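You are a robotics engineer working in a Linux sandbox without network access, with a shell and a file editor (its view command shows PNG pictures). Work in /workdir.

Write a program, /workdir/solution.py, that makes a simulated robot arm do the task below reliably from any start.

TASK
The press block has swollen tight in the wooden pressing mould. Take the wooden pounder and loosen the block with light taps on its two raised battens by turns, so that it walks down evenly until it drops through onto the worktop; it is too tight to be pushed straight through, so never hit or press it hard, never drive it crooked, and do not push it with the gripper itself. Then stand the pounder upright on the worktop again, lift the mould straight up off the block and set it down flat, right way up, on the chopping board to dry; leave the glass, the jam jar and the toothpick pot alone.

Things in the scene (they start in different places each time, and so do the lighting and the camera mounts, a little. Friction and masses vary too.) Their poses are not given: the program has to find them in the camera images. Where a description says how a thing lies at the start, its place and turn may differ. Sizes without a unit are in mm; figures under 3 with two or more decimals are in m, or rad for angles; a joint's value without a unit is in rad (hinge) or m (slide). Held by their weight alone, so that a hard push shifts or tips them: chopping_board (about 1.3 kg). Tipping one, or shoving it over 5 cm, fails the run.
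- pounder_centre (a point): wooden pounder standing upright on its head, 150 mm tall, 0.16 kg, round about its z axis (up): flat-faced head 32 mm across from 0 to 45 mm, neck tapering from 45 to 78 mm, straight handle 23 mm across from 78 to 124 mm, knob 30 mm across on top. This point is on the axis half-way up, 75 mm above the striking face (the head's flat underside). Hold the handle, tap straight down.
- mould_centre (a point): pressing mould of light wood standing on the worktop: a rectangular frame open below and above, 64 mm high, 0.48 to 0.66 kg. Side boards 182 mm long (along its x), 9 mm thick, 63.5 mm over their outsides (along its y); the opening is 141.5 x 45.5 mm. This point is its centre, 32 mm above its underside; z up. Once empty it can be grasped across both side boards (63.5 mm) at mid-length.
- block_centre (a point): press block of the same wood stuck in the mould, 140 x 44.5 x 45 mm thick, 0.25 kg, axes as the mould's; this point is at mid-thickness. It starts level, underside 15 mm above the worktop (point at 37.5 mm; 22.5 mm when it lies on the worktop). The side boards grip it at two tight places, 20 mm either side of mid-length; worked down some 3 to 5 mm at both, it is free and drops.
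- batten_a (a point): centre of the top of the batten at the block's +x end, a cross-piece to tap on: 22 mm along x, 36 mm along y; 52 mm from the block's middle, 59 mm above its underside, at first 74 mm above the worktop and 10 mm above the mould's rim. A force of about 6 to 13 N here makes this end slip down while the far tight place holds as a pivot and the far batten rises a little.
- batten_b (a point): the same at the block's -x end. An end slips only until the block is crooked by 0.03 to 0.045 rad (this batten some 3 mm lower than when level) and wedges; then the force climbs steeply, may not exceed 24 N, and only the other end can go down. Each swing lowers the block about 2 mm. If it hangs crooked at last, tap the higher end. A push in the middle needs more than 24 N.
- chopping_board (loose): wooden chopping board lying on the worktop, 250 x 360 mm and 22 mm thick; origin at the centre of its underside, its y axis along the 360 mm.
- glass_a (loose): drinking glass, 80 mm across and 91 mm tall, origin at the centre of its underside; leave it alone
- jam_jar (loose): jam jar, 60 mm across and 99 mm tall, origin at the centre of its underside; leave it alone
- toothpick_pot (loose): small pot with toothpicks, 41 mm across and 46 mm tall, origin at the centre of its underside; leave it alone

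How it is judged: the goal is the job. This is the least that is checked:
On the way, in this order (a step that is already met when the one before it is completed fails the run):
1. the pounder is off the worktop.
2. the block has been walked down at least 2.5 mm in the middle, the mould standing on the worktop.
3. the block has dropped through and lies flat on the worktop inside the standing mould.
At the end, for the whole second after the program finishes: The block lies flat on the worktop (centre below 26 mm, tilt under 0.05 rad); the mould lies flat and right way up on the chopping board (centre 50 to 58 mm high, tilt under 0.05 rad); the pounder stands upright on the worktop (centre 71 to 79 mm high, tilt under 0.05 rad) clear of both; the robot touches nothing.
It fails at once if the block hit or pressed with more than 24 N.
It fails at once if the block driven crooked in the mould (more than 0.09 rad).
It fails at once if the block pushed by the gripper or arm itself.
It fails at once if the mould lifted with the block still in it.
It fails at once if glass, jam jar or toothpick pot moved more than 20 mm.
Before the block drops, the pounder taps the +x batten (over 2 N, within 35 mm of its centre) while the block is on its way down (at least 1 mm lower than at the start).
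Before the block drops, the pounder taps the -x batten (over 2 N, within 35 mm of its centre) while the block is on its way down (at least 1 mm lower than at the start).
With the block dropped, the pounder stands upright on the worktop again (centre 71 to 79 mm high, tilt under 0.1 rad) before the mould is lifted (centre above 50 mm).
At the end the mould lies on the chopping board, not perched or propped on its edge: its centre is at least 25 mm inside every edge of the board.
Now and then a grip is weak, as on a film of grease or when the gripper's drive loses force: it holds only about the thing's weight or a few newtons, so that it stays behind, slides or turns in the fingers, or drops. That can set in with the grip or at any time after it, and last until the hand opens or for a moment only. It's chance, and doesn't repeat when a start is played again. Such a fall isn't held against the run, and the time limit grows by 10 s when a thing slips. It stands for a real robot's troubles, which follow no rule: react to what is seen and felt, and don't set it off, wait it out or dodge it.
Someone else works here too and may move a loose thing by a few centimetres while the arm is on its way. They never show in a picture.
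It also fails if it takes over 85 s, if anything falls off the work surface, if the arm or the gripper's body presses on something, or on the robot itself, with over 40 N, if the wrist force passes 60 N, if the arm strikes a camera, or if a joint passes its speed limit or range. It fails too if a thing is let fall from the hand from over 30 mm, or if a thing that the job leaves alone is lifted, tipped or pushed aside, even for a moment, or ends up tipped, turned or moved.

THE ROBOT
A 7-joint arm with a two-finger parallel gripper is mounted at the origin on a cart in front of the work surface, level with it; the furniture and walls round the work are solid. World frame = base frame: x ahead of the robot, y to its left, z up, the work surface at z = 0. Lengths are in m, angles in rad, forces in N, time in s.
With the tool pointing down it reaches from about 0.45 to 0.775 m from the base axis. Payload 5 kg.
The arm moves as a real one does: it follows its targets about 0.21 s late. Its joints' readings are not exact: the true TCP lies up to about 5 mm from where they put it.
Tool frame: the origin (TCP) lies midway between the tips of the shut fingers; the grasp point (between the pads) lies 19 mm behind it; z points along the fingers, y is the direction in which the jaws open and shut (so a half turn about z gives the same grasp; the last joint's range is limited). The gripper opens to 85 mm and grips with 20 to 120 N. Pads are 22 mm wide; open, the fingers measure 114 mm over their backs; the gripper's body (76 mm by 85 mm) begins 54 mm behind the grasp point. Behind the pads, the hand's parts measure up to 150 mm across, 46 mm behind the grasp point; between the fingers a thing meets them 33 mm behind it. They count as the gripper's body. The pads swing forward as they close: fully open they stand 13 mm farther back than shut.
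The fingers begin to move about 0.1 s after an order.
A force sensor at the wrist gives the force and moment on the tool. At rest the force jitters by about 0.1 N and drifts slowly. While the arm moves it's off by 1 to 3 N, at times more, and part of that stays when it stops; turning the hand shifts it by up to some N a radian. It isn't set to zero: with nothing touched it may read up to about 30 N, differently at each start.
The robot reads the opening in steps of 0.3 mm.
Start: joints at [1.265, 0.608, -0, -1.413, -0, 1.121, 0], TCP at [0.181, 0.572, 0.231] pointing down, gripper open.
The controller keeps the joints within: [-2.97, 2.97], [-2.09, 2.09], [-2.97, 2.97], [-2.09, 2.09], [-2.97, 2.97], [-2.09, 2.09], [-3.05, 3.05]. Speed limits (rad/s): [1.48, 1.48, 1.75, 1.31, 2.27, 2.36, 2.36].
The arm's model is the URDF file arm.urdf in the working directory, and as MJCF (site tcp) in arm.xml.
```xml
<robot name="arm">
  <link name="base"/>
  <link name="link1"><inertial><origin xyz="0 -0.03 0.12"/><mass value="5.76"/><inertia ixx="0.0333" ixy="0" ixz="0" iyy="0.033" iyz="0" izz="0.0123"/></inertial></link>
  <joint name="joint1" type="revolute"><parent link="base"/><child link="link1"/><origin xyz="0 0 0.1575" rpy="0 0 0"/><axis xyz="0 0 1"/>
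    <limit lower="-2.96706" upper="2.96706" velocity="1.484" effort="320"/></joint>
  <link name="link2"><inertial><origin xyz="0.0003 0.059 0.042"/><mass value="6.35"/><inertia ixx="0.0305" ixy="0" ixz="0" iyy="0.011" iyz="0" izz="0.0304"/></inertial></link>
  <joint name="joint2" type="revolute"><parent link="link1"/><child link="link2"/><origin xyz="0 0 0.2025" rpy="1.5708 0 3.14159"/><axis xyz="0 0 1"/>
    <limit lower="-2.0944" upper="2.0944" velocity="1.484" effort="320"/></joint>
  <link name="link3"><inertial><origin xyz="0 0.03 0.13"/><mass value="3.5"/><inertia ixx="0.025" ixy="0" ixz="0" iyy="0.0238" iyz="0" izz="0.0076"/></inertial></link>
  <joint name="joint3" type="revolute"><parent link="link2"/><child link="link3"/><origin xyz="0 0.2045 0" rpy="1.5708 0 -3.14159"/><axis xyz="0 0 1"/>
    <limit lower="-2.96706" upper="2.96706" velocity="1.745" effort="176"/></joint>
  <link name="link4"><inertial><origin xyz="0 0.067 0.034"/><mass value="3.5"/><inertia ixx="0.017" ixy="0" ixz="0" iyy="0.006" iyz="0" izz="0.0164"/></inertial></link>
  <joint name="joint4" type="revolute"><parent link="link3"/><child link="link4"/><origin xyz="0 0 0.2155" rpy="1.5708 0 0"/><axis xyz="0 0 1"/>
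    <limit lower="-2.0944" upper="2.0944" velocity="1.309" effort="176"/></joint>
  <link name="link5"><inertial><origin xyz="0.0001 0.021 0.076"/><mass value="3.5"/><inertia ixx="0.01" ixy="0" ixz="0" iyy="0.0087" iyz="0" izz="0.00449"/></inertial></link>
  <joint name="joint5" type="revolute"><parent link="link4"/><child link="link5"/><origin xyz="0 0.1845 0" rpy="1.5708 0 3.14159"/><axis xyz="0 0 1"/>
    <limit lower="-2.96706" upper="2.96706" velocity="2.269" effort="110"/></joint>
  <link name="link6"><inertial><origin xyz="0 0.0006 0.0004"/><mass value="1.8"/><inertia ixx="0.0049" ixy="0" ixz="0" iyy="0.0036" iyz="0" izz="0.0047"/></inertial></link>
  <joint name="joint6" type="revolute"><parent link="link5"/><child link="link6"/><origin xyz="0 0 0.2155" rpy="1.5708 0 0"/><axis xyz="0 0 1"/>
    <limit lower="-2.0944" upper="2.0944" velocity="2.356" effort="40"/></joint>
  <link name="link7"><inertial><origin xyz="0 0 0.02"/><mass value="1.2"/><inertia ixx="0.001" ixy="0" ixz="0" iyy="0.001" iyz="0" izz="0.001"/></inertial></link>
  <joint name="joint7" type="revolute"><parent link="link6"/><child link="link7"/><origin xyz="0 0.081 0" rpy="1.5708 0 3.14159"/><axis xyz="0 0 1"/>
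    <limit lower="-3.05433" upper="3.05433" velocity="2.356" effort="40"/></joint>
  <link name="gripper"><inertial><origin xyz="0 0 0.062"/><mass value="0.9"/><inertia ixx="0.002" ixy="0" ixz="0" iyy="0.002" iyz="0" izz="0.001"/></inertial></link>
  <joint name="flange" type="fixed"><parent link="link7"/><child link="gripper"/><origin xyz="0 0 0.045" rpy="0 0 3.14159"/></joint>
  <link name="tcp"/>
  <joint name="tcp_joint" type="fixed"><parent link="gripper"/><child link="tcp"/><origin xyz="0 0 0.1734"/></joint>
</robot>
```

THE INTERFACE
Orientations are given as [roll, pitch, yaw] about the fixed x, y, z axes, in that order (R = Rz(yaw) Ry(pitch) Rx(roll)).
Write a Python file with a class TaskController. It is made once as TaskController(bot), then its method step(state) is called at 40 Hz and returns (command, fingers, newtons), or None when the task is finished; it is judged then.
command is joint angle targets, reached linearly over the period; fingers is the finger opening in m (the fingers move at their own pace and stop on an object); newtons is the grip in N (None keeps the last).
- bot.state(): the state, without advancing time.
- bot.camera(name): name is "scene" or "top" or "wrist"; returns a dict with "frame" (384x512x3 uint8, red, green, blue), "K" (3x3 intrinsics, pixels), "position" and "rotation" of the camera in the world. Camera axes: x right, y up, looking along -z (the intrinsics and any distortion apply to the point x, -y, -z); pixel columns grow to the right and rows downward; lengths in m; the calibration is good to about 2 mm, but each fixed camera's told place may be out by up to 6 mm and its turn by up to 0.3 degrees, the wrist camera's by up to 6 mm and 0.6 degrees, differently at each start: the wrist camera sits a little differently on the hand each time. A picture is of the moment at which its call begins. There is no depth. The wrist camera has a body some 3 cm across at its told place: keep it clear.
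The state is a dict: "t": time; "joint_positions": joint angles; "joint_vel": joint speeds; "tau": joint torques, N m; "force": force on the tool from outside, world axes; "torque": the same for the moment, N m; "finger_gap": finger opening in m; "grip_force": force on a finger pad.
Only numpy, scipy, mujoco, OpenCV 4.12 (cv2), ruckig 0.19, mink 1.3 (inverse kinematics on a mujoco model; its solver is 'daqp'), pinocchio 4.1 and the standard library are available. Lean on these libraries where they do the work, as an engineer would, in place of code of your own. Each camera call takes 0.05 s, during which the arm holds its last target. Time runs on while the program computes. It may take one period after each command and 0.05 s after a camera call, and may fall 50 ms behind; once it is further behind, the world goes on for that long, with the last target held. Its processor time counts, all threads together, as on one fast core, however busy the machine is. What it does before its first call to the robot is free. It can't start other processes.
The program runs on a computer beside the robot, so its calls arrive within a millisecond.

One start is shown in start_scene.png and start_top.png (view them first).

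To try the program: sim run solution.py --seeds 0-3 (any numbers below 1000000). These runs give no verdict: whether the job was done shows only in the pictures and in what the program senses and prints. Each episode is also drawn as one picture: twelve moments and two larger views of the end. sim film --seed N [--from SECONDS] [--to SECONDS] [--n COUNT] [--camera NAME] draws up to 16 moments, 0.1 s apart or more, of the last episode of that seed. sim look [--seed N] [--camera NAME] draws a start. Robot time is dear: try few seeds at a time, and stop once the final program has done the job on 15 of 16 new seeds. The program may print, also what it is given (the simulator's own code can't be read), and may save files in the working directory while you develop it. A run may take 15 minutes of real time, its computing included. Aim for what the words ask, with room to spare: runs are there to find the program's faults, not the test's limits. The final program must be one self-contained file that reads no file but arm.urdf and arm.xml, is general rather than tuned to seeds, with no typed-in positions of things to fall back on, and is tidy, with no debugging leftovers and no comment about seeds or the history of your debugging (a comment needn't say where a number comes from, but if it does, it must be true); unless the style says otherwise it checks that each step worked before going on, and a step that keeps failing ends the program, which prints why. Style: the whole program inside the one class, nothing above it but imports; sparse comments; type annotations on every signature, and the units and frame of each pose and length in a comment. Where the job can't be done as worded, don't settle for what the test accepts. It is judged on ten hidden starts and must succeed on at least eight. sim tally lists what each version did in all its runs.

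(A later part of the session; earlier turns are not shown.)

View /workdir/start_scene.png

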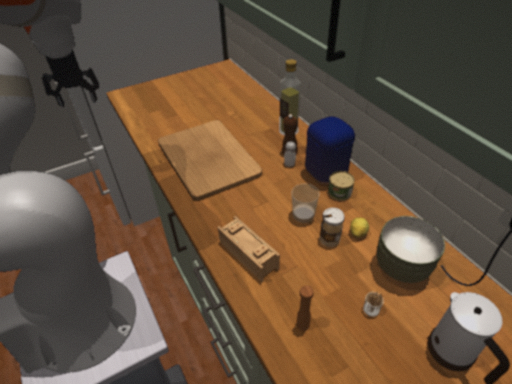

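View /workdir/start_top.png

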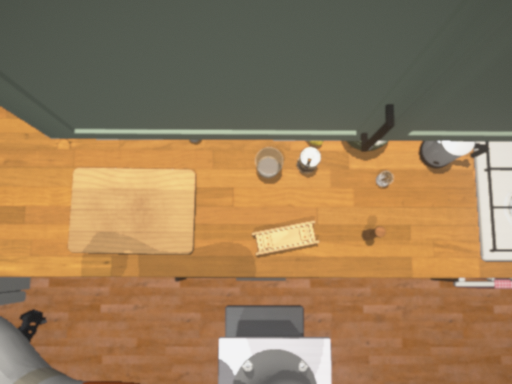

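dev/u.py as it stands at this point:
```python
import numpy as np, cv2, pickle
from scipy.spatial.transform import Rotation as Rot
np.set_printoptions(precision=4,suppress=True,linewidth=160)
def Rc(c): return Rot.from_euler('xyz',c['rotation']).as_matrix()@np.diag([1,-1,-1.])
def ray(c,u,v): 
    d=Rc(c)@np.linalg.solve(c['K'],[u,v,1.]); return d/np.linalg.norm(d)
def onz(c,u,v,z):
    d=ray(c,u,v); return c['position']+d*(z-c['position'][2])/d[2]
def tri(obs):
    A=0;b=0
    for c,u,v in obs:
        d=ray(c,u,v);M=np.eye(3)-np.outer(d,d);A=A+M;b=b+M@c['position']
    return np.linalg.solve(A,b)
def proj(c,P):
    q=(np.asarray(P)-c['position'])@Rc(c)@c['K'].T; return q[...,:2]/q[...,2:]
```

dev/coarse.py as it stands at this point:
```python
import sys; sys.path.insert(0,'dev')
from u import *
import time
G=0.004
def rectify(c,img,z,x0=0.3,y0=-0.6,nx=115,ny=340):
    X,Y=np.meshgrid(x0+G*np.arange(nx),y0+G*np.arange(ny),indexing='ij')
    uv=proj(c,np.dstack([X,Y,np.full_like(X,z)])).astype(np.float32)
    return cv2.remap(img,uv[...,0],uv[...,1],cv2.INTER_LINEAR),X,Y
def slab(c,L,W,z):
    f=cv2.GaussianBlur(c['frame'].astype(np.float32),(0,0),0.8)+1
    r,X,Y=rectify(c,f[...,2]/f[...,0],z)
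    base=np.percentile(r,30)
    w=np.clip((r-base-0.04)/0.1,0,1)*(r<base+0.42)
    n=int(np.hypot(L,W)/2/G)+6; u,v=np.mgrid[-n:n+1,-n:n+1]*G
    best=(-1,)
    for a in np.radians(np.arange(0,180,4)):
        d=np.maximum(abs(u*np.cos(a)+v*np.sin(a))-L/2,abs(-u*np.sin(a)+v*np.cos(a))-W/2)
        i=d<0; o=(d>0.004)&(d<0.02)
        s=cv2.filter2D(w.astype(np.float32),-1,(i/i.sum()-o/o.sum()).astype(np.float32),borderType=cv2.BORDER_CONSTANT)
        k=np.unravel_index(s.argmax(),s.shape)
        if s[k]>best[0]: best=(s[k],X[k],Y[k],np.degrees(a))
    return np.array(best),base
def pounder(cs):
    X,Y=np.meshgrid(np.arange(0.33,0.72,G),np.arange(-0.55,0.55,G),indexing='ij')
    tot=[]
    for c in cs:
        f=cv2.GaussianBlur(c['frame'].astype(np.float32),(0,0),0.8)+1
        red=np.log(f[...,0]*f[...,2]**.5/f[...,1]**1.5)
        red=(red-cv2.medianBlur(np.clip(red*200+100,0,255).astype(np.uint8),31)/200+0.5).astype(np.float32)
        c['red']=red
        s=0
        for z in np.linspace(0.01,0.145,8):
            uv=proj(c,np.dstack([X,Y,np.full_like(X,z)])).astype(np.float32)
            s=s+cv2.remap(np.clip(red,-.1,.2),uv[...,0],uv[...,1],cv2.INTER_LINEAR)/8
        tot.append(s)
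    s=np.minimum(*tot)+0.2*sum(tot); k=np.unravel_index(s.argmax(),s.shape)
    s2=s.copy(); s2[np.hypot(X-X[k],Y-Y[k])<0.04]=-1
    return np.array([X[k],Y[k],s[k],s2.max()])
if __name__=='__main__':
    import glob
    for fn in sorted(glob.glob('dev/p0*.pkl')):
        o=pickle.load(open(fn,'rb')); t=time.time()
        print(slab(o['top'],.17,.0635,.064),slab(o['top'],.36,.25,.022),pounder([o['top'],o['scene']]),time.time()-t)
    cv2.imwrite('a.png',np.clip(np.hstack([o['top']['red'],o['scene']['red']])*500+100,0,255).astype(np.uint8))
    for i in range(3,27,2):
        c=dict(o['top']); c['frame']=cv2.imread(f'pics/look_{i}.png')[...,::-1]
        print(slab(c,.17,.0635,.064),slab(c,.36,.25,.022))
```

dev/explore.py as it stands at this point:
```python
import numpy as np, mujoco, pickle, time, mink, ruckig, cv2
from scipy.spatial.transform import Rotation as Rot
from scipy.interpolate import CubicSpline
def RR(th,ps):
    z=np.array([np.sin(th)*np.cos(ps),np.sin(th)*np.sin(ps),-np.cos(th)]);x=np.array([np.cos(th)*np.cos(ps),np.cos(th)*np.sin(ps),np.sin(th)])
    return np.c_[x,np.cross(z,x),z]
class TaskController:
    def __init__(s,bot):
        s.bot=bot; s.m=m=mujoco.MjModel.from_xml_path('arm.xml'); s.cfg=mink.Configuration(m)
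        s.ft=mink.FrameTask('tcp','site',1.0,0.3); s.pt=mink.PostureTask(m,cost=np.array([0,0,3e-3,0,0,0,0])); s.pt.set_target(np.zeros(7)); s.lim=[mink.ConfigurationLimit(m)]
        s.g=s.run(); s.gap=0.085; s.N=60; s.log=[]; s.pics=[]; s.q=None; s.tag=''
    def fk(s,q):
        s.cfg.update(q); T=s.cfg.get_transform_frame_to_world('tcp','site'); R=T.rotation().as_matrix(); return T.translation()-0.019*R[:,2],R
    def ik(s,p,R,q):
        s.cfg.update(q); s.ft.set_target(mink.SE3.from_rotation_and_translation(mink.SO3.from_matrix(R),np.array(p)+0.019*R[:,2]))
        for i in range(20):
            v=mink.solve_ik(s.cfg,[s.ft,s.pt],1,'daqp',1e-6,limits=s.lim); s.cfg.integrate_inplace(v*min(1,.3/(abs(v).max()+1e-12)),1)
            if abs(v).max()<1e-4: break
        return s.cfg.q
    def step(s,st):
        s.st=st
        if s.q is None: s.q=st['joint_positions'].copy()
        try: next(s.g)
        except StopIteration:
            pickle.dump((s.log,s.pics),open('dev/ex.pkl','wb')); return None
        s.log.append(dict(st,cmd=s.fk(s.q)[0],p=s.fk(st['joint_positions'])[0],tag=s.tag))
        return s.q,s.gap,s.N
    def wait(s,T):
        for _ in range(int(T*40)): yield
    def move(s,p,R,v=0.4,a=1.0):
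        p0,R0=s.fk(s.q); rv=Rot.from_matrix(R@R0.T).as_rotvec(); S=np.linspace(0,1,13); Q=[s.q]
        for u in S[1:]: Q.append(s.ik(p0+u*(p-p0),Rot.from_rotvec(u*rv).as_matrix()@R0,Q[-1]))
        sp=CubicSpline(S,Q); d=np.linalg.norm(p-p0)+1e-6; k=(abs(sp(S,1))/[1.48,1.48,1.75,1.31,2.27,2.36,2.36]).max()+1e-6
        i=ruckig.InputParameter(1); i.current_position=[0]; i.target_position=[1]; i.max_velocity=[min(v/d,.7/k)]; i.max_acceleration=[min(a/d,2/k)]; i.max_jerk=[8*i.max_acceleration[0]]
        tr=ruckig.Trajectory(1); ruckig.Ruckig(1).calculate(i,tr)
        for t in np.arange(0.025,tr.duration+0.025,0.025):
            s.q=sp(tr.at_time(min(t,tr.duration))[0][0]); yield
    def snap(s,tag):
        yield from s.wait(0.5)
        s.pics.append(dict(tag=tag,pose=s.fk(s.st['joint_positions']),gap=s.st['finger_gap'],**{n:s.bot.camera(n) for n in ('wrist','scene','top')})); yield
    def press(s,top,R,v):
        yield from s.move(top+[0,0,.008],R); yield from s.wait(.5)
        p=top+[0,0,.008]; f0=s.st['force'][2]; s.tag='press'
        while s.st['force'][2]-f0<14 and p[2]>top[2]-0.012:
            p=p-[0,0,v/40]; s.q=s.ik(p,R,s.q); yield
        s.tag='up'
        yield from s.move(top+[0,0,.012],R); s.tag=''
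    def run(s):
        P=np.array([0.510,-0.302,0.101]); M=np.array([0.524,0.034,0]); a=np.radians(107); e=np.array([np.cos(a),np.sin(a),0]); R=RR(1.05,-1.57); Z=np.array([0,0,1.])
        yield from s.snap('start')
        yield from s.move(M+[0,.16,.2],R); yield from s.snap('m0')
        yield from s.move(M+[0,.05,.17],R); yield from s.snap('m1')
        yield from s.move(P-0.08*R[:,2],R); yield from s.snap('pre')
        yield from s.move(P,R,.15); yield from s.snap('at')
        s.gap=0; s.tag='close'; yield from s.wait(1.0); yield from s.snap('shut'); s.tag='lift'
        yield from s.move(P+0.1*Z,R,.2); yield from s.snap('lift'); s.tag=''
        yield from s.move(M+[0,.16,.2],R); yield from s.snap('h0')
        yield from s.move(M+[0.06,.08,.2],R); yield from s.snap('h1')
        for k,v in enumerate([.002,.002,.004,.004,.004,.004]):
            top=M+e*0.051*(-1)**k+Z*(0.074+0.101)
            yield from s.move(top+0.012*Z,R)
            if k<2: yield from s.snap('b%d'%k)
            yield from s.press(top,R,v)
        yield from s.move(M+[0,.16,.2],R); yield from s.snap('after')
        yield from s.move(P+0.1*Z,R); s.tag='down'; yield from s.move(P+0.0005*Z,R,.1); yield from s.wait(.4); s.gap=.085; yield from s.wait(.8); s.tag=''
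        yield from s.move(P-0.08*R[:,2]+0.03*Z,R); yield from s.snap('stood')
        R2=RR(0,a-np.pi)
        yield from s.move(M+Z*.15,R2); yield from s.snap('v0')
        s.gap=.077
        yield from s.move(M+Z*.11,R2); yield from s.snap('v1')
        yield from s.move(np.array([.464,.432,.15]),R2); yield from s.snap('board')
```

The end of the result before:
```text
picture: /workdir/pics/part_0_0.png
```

```bash
cd /workdir && python3 - <<'E'
s=open('dev/explore.py').read()
u=open('dev/u.py').read(); c=open('dev/coarse.py').read().split("if __name__")[0].replace("from u import *","")
s=u+c+s
s=s.replace("P=np.array([0.510,-0.302,0.101]); M=np.array([0.524,0.034,0]); a=np.radians(107);","t,sc=s.bot.camera('top'),s.bot.camera('scene'); m=slab(t,.17,.0635,.064)[0]; P=np.r_[pounder([t,sc])[:2],.101]; M=np.r_[m[1:3],0]; a=np.radians(m[3]); print(P,M,a);")
s=s.replace("for n in ('wrist','scene','top')})); yield","for n in ('wrist','scene','top')})); pickle.dump((s.log,s.pics),open('dev/ex.pkl','wb')); yield")
s=s.replace("[.464,.432,.15]","[.484,.4,.15]")
open('dev/explore.py','w').write(s)
E
sim run dev/explore.py --seeds 0; python3 -c "
import sys; sys.path.insert(0,'dev')
from u import *
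log,pics=pickle.load(open('dev/ex.pkl','rb'))
ims=[cv2.putText(p['wrist']['frame'][...,::-1].copy(),p['tag'],(5,20),0,.7,(255,0,0),2) for p in pics[1:]]
ims+=[ims[0]*0]*(15-len(ims))
cv2.imwrite('a.png',np.vstack([np.hstack(ims[i*3:i*3+3]) for i in range(5)]))
"
```

View /workdir/a.png

```text
seed 0: ran (76.65 s, 0.33 s of it while the program computed)
  peaks (forces smoothed over 0.04 s; joint_speed as a share of its limit): {'wrist_N': 16.34, 'joint_speed': 0.67}
  printed:
    [ 0.502 -0.222  0.101] [0.48  0.028 0.   ] 1.3264502315156905
seed 0 drawn, picture: /workdir/pics/film_4_0.png
1 run
```

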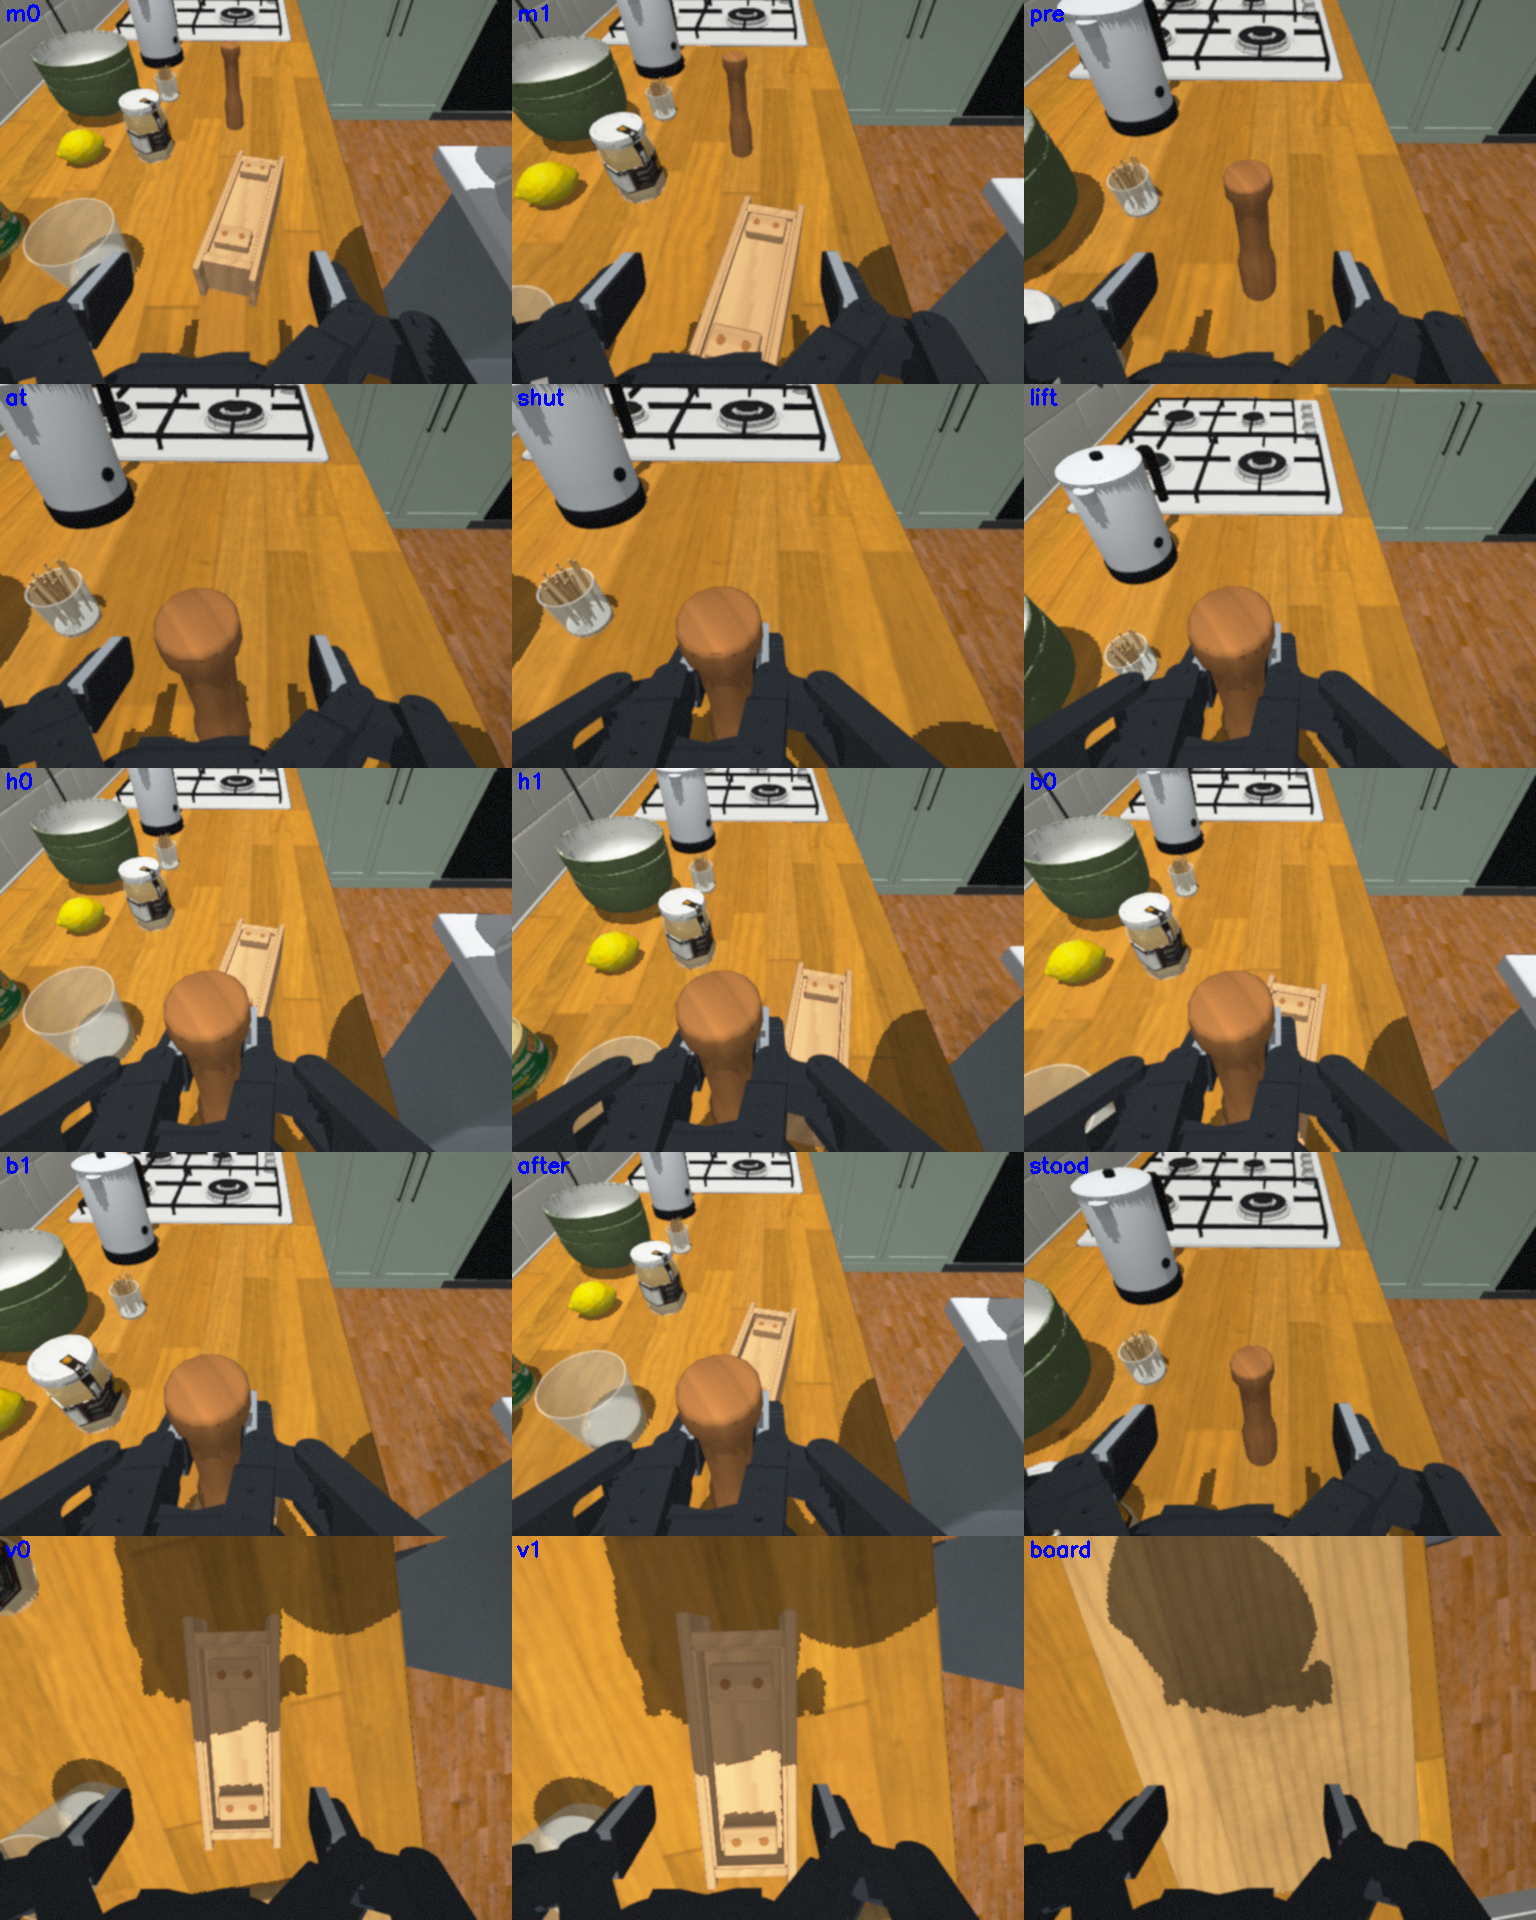

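```bash
cd /workdir && cp dev/ex.pkl dev/ex0.pkl && cat >> dev/u.py <<'E'
def plot(series,w=1500,h=300,yl=None,label=''):
    im=np.full((h,w,3),255,np.uint8); X=np.concatenate([s[0] for s in series]);Y=np.concatenate([s[1] for s in series])
    x0,x1=X.min(),X.max(); y0,y1=yl or (Y.min(),Y.max()+1e-9)
    for v in np.linspace(y0,y1,6):
        y=int(h-15-(v-y0)/(y1-y0)*(h-30)); cv2.line(im,(0,y),(w,y),(220,220,220)); cv2.putText(im,'%.1f'%v,(0,y),0,.4,(0,0,0))
    for v in np.linspace(x0,x1,11):
        x=int(40+(v-x0)/(x1-x0)*(w-80)); cv2.line(im,(x,0),(x,h),(220,220,220)); cv2.putText(im,'%.1f'%v,(x,h-2),0,.4,(0,0,0))
    for (x,y),c in zip(series,[(255,0,0),(0,0,255),(0,150,0),(200,0,200),(0,150,200),(0,0,0),(150,150,0),(100,100,255)]*3):
        cv2.polylines(im,[np.c_[40+(np.array(x)-x0)/(x1-x0)*(w-80),h-15-(np.array(y)-y0)/(y1-y0)*(h-30)].astype(np.int32)],False,c)
    cv2.putText(im,label,(60,14),0,.5,(0,0,0)); return im
E
python3 -c "
import sys; sys.path.insert(0,'dev')
from u import *
log,pics=pickle.load(open('dev/ex0.pkl','rb'))
g=lambda k:np.array([l[k] for l in log])
t,F,p,c,tag=g('t'),g('force'),g('p'),g('cmd'),g('tag')
F=F-F[0]
m=(t>t[tag=='press'][0]-1)&(t<t[tag=='up'][-1]+1)
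st=[i for i in range(1,len(t)) if tag[i]=='press' and tag[i-1]!='press']
en=[i for i in range(1,len(t)) if tag[i]!='up' and tag[i-1]=='up']
cv2.imwrite('a.png',np.vstack([plot([(t,F[:,i]) for i in range(3)],label='F'),plot([(t[m],F[m,i]) for i in range(3)]),plot([(t[m],p[m,2]*1e3-101),(t[m],c[m,2]*1e3-101)]),plot([(p[a:b,2]*1e3-101,F[a:b,2]-F[a,2]) for a,b in zip(st,en)],h=400),plot([(t,g('finger_gap')*1e3),(t,g('grip_force'))],h=200)]))
i=np.where(tag=='up')[0][0]
for a in [j for j in range(1,len(t)) if tag[j]=='up' and tag[j-1]=='press'][2:3]:
  for j in range(a-25,a+18): print('%.3f %.2f %.2f %.2f'%(t[j],c[j,2]*1e3-101,p[j,2]*1e3-101,F[j,2]))
z=lambda k,sl,f:cv2.resize(pics[k]['wrist']['frame'][sl][...,::-1],None,fx=f,fy=f,interpolation=cv2.INTER_CUBIC)
cv2.imwrite('b.png',np.hstack([z(1,np.s_[130:330,180:300],4),z(3,np.s_[130:330,180:300],4),z(13,np.s_[60:326,170:300],3)[:798].repeat(1,0)[np.r_[0:798,797,797]],z(5,np.s_[184:384,150:270],4)]))
"
```

View /workdir/a.png

View /workdir/b.png

```text
40.133 66.90 67.94 4.94
40.158 66.80 67.84 5.61
40.183 66.70 67.75 5.39
40.208 66.60 67.65 5.46
40.233 66.50 67.56 5.50
40.258 66.40 67.46 5.76
40.283 66.30 67.35 5.77
40.308 66.20 67.25 5.60
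40.333 66.10 67.16 5.44
40.358 66.00 67.05 5.65
40.383 65.90 66.96 5.65
40.408 65.80 66.86 6.10
40.433 65.70 66.76 6.43
40.458 65.60 66.67 5.10
40.483 65.50 66.55 5.83
40.508 65.40 66.46 6.67
40.533 65.30 66.39 7.64
40.558 65.20 66.33 8.08
40.583 65.10 66.26 9.03
40.608 65.00 66.19 9.55
40.633 64.90 66.12 10.61
40.658 64.80 66.06 11.74
40.683 64.70 66.00 12.43
40.708 64.60 65.93 12.93
40.733 64.50 65.86 13.78
40.758 64.52 65.80 14.92
40.783 64.67 65.75 16.04
40.808 65.06 65.69 16.12
40.833 65.83 65.63 17.36
40.858 67.10 65.59 18.43
40.883 68.83 65.58 18.44
40.908 70.93 65.60 16.75
40.933 73.24 65.68 13.08
40.958 75.67 65.82 6.54
40.983 78.07 66.07 -1.20
41.008 80.33 66.58 -0.98
41.033 82.31 67.43 -0.84
41.058 83.90 68.58 -0.93
41.083 84.98 69.95 -0.17
41.108 85.61 71.50 -0.25
41.133 85.91 73.14 0.09
41.158 85.99 74.82 0.20
41.183 86.00 76.46 0.59
```

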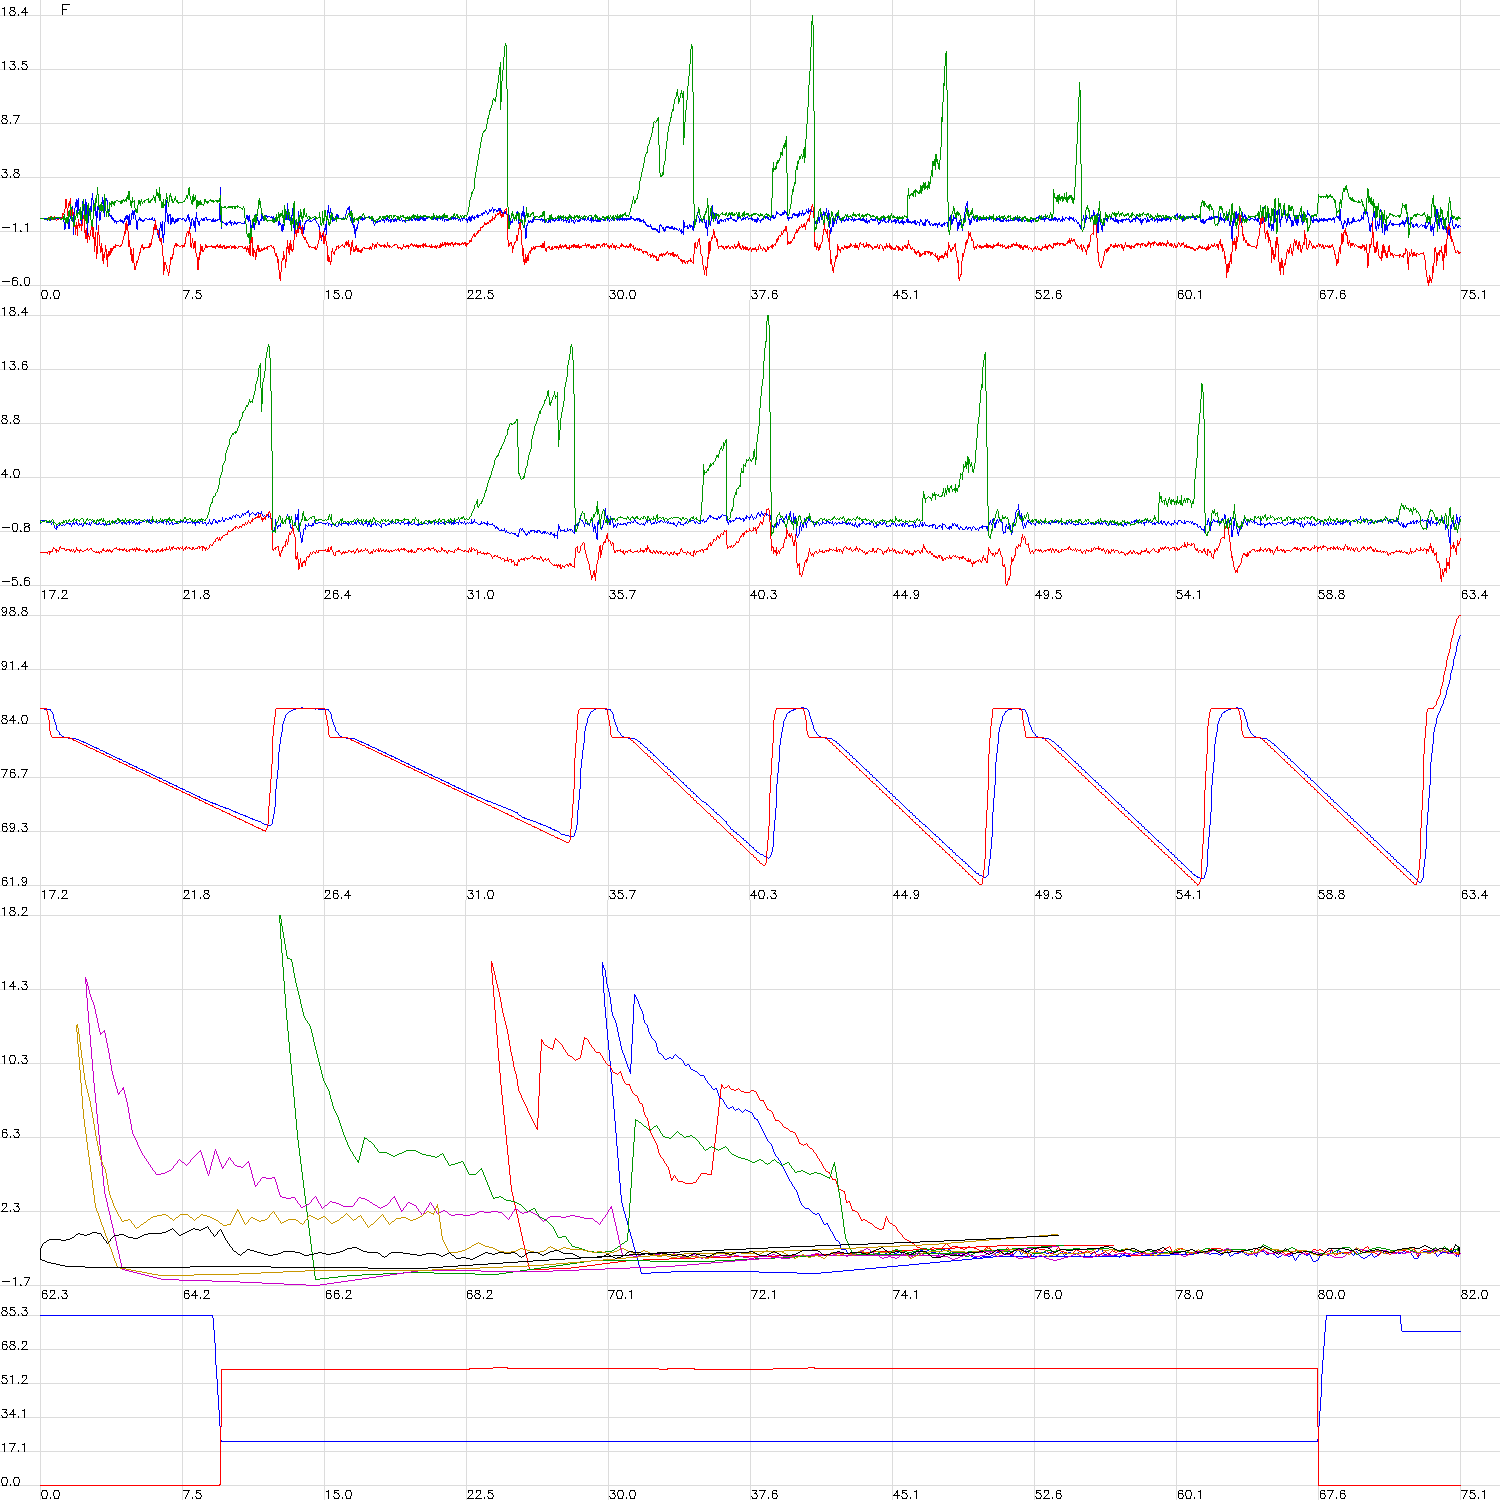

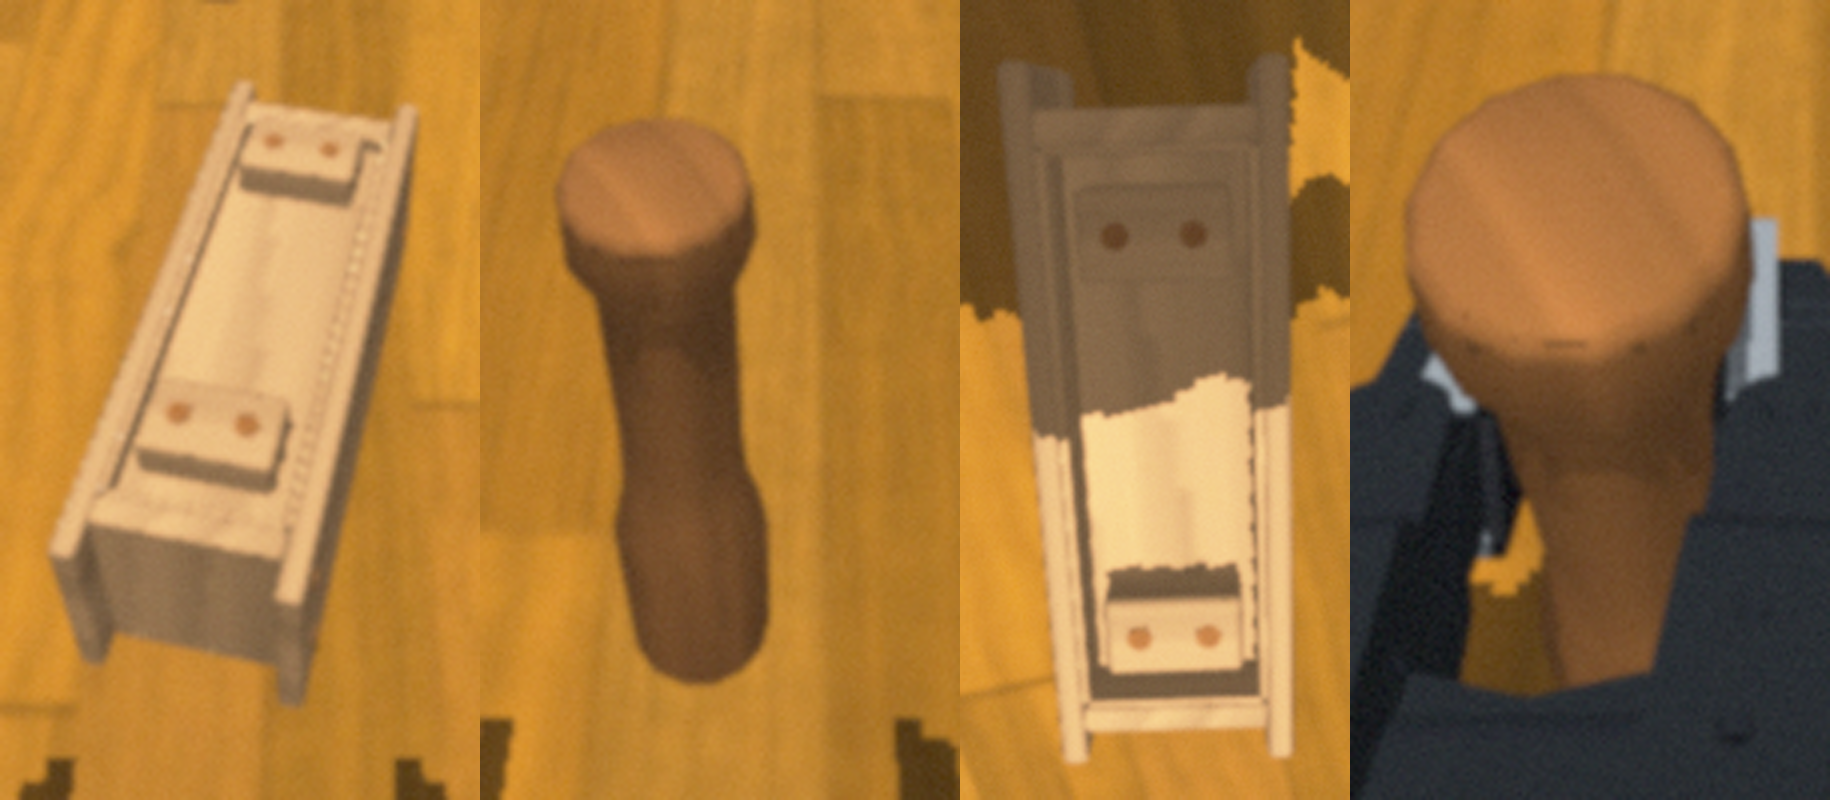

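```bash
cd /workdir && cat > dev/fit.py <<'E'
import sys; sys.path.insert(0,'dev')
from u import *
from scipy.optimize import least_squares
import itertools
log,pics=pickle.load(open('dev/ex0.pkl','rb'))
for p in pics[:15:3]:
    c=p['wrist']; g,R=p['pose']; print(p['tag'],R.T@(c['position']-g)*1e3,Rot.from_matrix(R.T@Rc(c)).as_rotvec())
P={p['tag']:p for p in pics}
out=[]
for k,n in (('m0','wrist'),('h0','wrist'),('v1','wrist'),('b0','scene'),('b0','top'),('b1','scene')):
    c=P[k][n]; f=cv2.GaussianBlur(c['frame'].astype(np.float32),(0,0),0.7)+1
    out.append(np.hstack([c['frame'][...,::-1]]+[np.clip(x,0,255).astype(np.uint8)[...,None].repeat(3,2) for x in (f[...,2]/f[...,0]*255,np.log(f[...,0]*f[...,2]**.5/f[...,1]**1.5)*400+128)]))
cv2.imwrite('a.png',np.vstack(out[:5]))
cv2.imwrite('b.png',np.hstack([cv2.resize(P['pre']['wrist']['frame'][230:350,a:a+120,::-1],None,fx=7,fy=7,interpolation=cv2.INTER_CUBIC) for a in (40,280)]))
E
python3 dev/fit.py
```

View /workdir/a.png

View /workdir/b.png

```text
start [  76.3115   21.3633 -123.9312] [-0.2375 -0.2386  1.5579]
pre [  76.3133   21.3588 -123.9322] [-0.2374 -0.2387  1.5579]
lift [  76.3124   21.3583 -123.9307] [-0.2375 -0.2386  1.5579]
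b0 [  76.3104   21.3634 -123.9338] [-0.2375 -0.2386  1.5579]
stood [  76.3114   21.3599 -123.9284] [-0.2375 -0.2386  1.5579]
```

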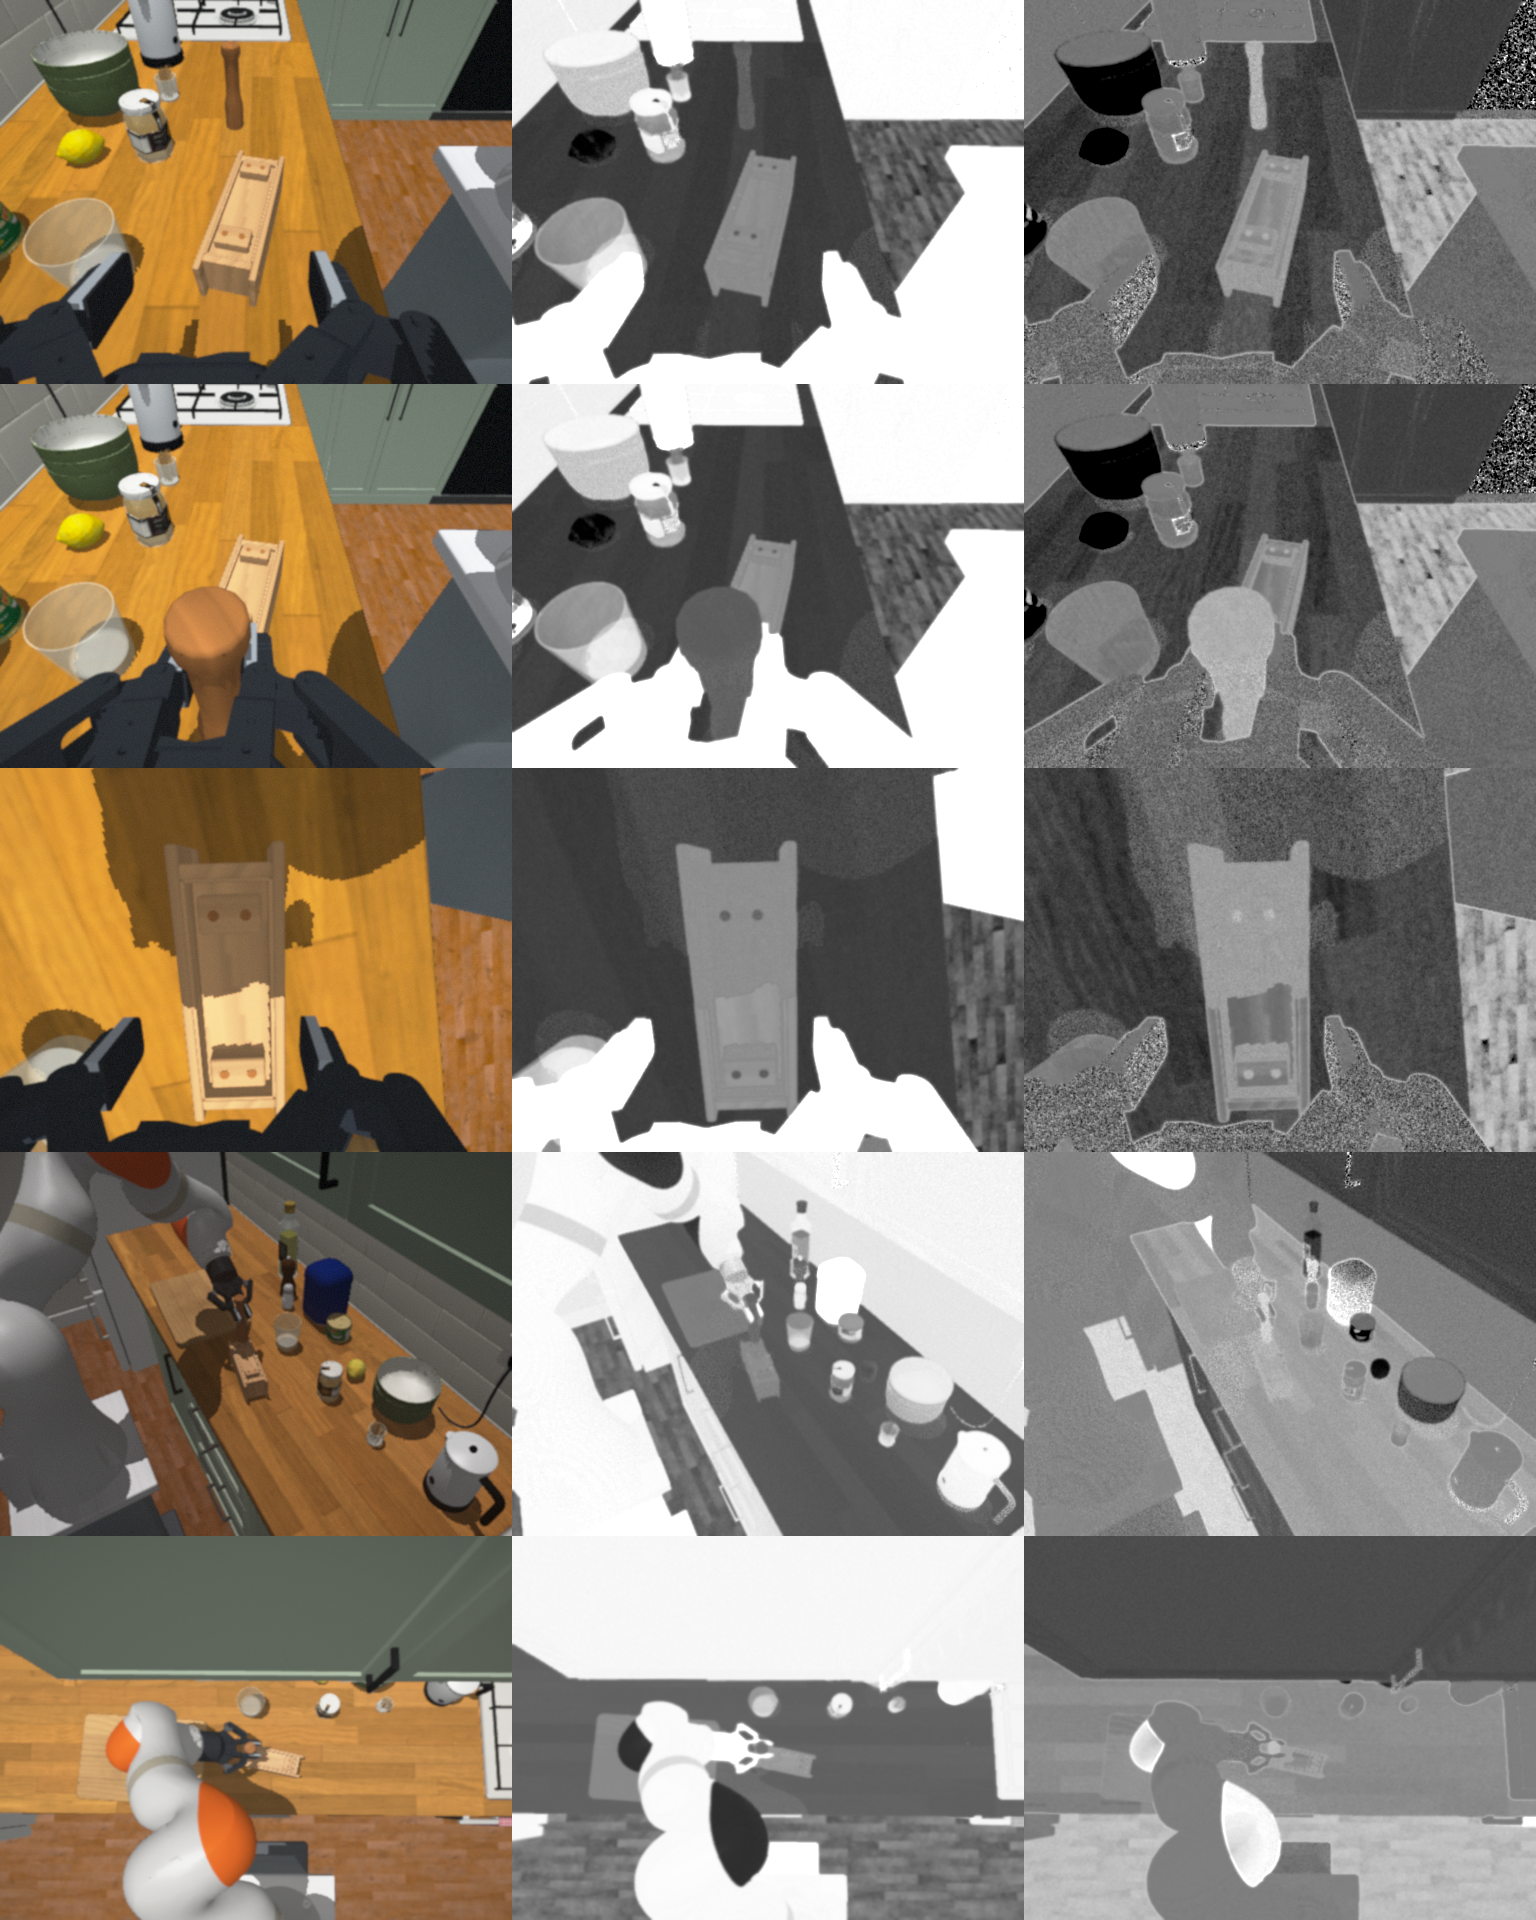

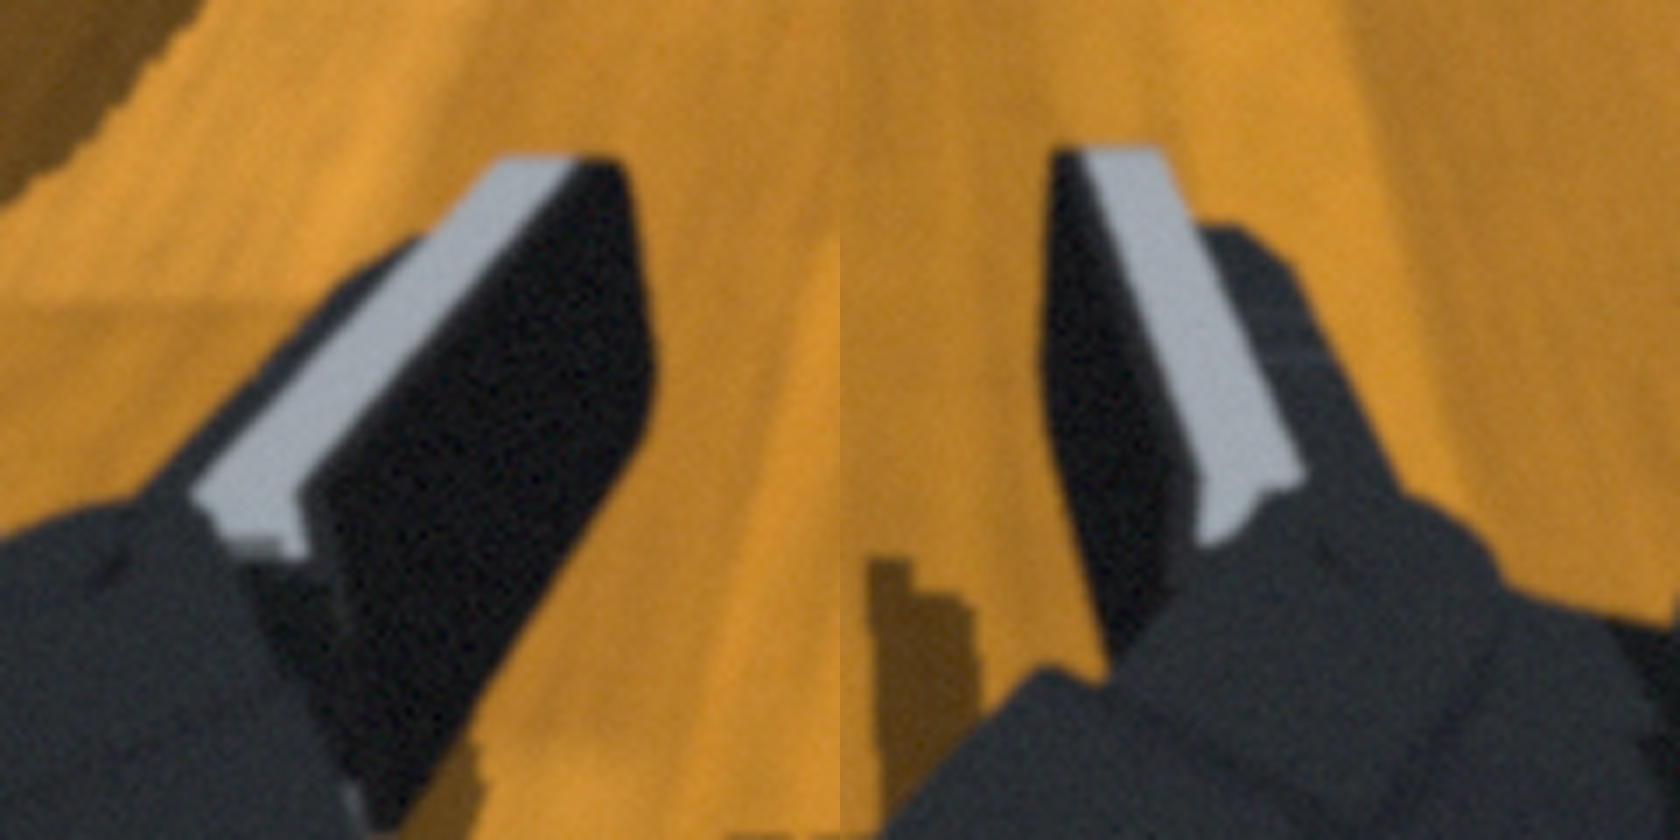

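```bash
cd /workdir && cat > dev/col.py <<'E'
import sys; sys.path.insert(0,'dev')
from u import *
def feats(im):
    f=cv2.GaussianBlur(im.astype(np.float32),(0,0),0.8)+1
    return f[...,2]/f[...,0],np.log(f[...,0]*f[...,2]**.5/f[...,1]**1.5)
top=[(361,103),(899,121),(1394,96),(365,361),(894,345),(1406,327),(391,594),(906,577),(1387,587),(376,788),(883,815),(1379,790)]
sc=[(300,280),(813,320),(1348,285),(283,698),(826,703),(1351,692),(294,1100),(830,1088),(1309,1072),(332,1442),(813,1455),(1323,1425)]
mo=[(250,245),(780,250),(1278,252),(259,630),(753,632),(1250,615),(244,1008),(780,1008),(1275,1025),(241,1410),(756,1385),(1281,1382)]
for k in range(12):
    t=cv2.imread(f'pics/look_{3+2*k}.png')[...,::-1]; s=cv2.imread(f'pics/look_{4+2*k}.png')[...,::-1]
    a,b=feats(t); x,y=top[k][0]%512,top[k][1]%230+100
    o=[np.median(a[160:260,200:400]),np.median(b[160:260,200:400]),a[y,x],b[y,x]]
    a,b=feats(s); x,y=sc[k][0]%512,sc[k][1]%384; u,v=mo[k][0]%512,mo[k][1]%384
    o+=[np.median(a[260:380,270:400]),np.median(b[260:380,270:400]),a[y-4:y+4,x].mean(),b[y-4:y+4,x].mean(),a[v,u],b[v,u]]
    print(np.round(o,2))
log,pics=pickle.load(open('dev/ex0.pkl','rb'));P={p['tag']:p for p in pics}
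a,b=feats(P['pre']['wrist']['frame'])
for x,y in ((300,200),(225,175),(230,230),(235,280),(180,335)): print(a[y-2:y+2,x-2:x+2].mean(),b[y-2:y+2,x-2:x+2].mean())
a,b=feats(P['v1']['wrist']['frame'])
for x,y in ((350,200),(225,40),(230,180),(235,250),(213,147)): print(a[y-2:y+2,x-2:x+2].mean(),b[y-2:y+2,x-2:x+2].mean())
E
python3 dev/col.py
```

```text
[0.38 0.03 0.44 0.13 0.33 0.09 0.38 0.2  0.52 0.08]
[0.39 0.04 0.46 0.14 0.33 0.08 0.41 0.21 0.55 0.08]
[ 0.38 -0.    0.46  0.12  0.32  0.09  0.37  0.2   0.47  0.11]
[0.37 0.02 0.42 0.15 0.32 0.1  0.36 0.21 0.53 0.07]
[0.38 0.04 0.45 0.13 0.33 0.1  0.37 0.19 0.51 0.11]
[0.37 0.03 0.44 0.15 0.33 0.08 0.37 0.19 0.47 0.1 ]
[0.36 0.02 0.42 0.15 0.31 0.12 0.35 0.23 0.53 0.03]
[0.37 0.02 0.43 0.13 0.33 0.09 0.38 0.22 0.51 0.11]
[0.38 0.05 0.44 0.18 0.32 0.11 0.37 0.24 0.48 0.1 ]
[0.39 0.04 0.45 0.14 0.33 0.11 0.38 0.22 0.51 0.13]
[0.38 0.02 0.45 0.16 0.33 0.08 0.38 0.23 0.54 0.1 ]
[0.39 0.02 0.44 0.13 0.33 0.09 0.39 0.21 0.51 0.07]
0.23128328 -0.16341269
0.36349672 0.11553562
0.38089523 0.13100497
0.37439364 0.12463952
0.25329372 -0.13417988
0.24441011 -0.1421088
0.2855015 -0.09356749
0.55364466 0.072879344
0.5844451 -0.013941474
0.3929233 0.1376044
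```

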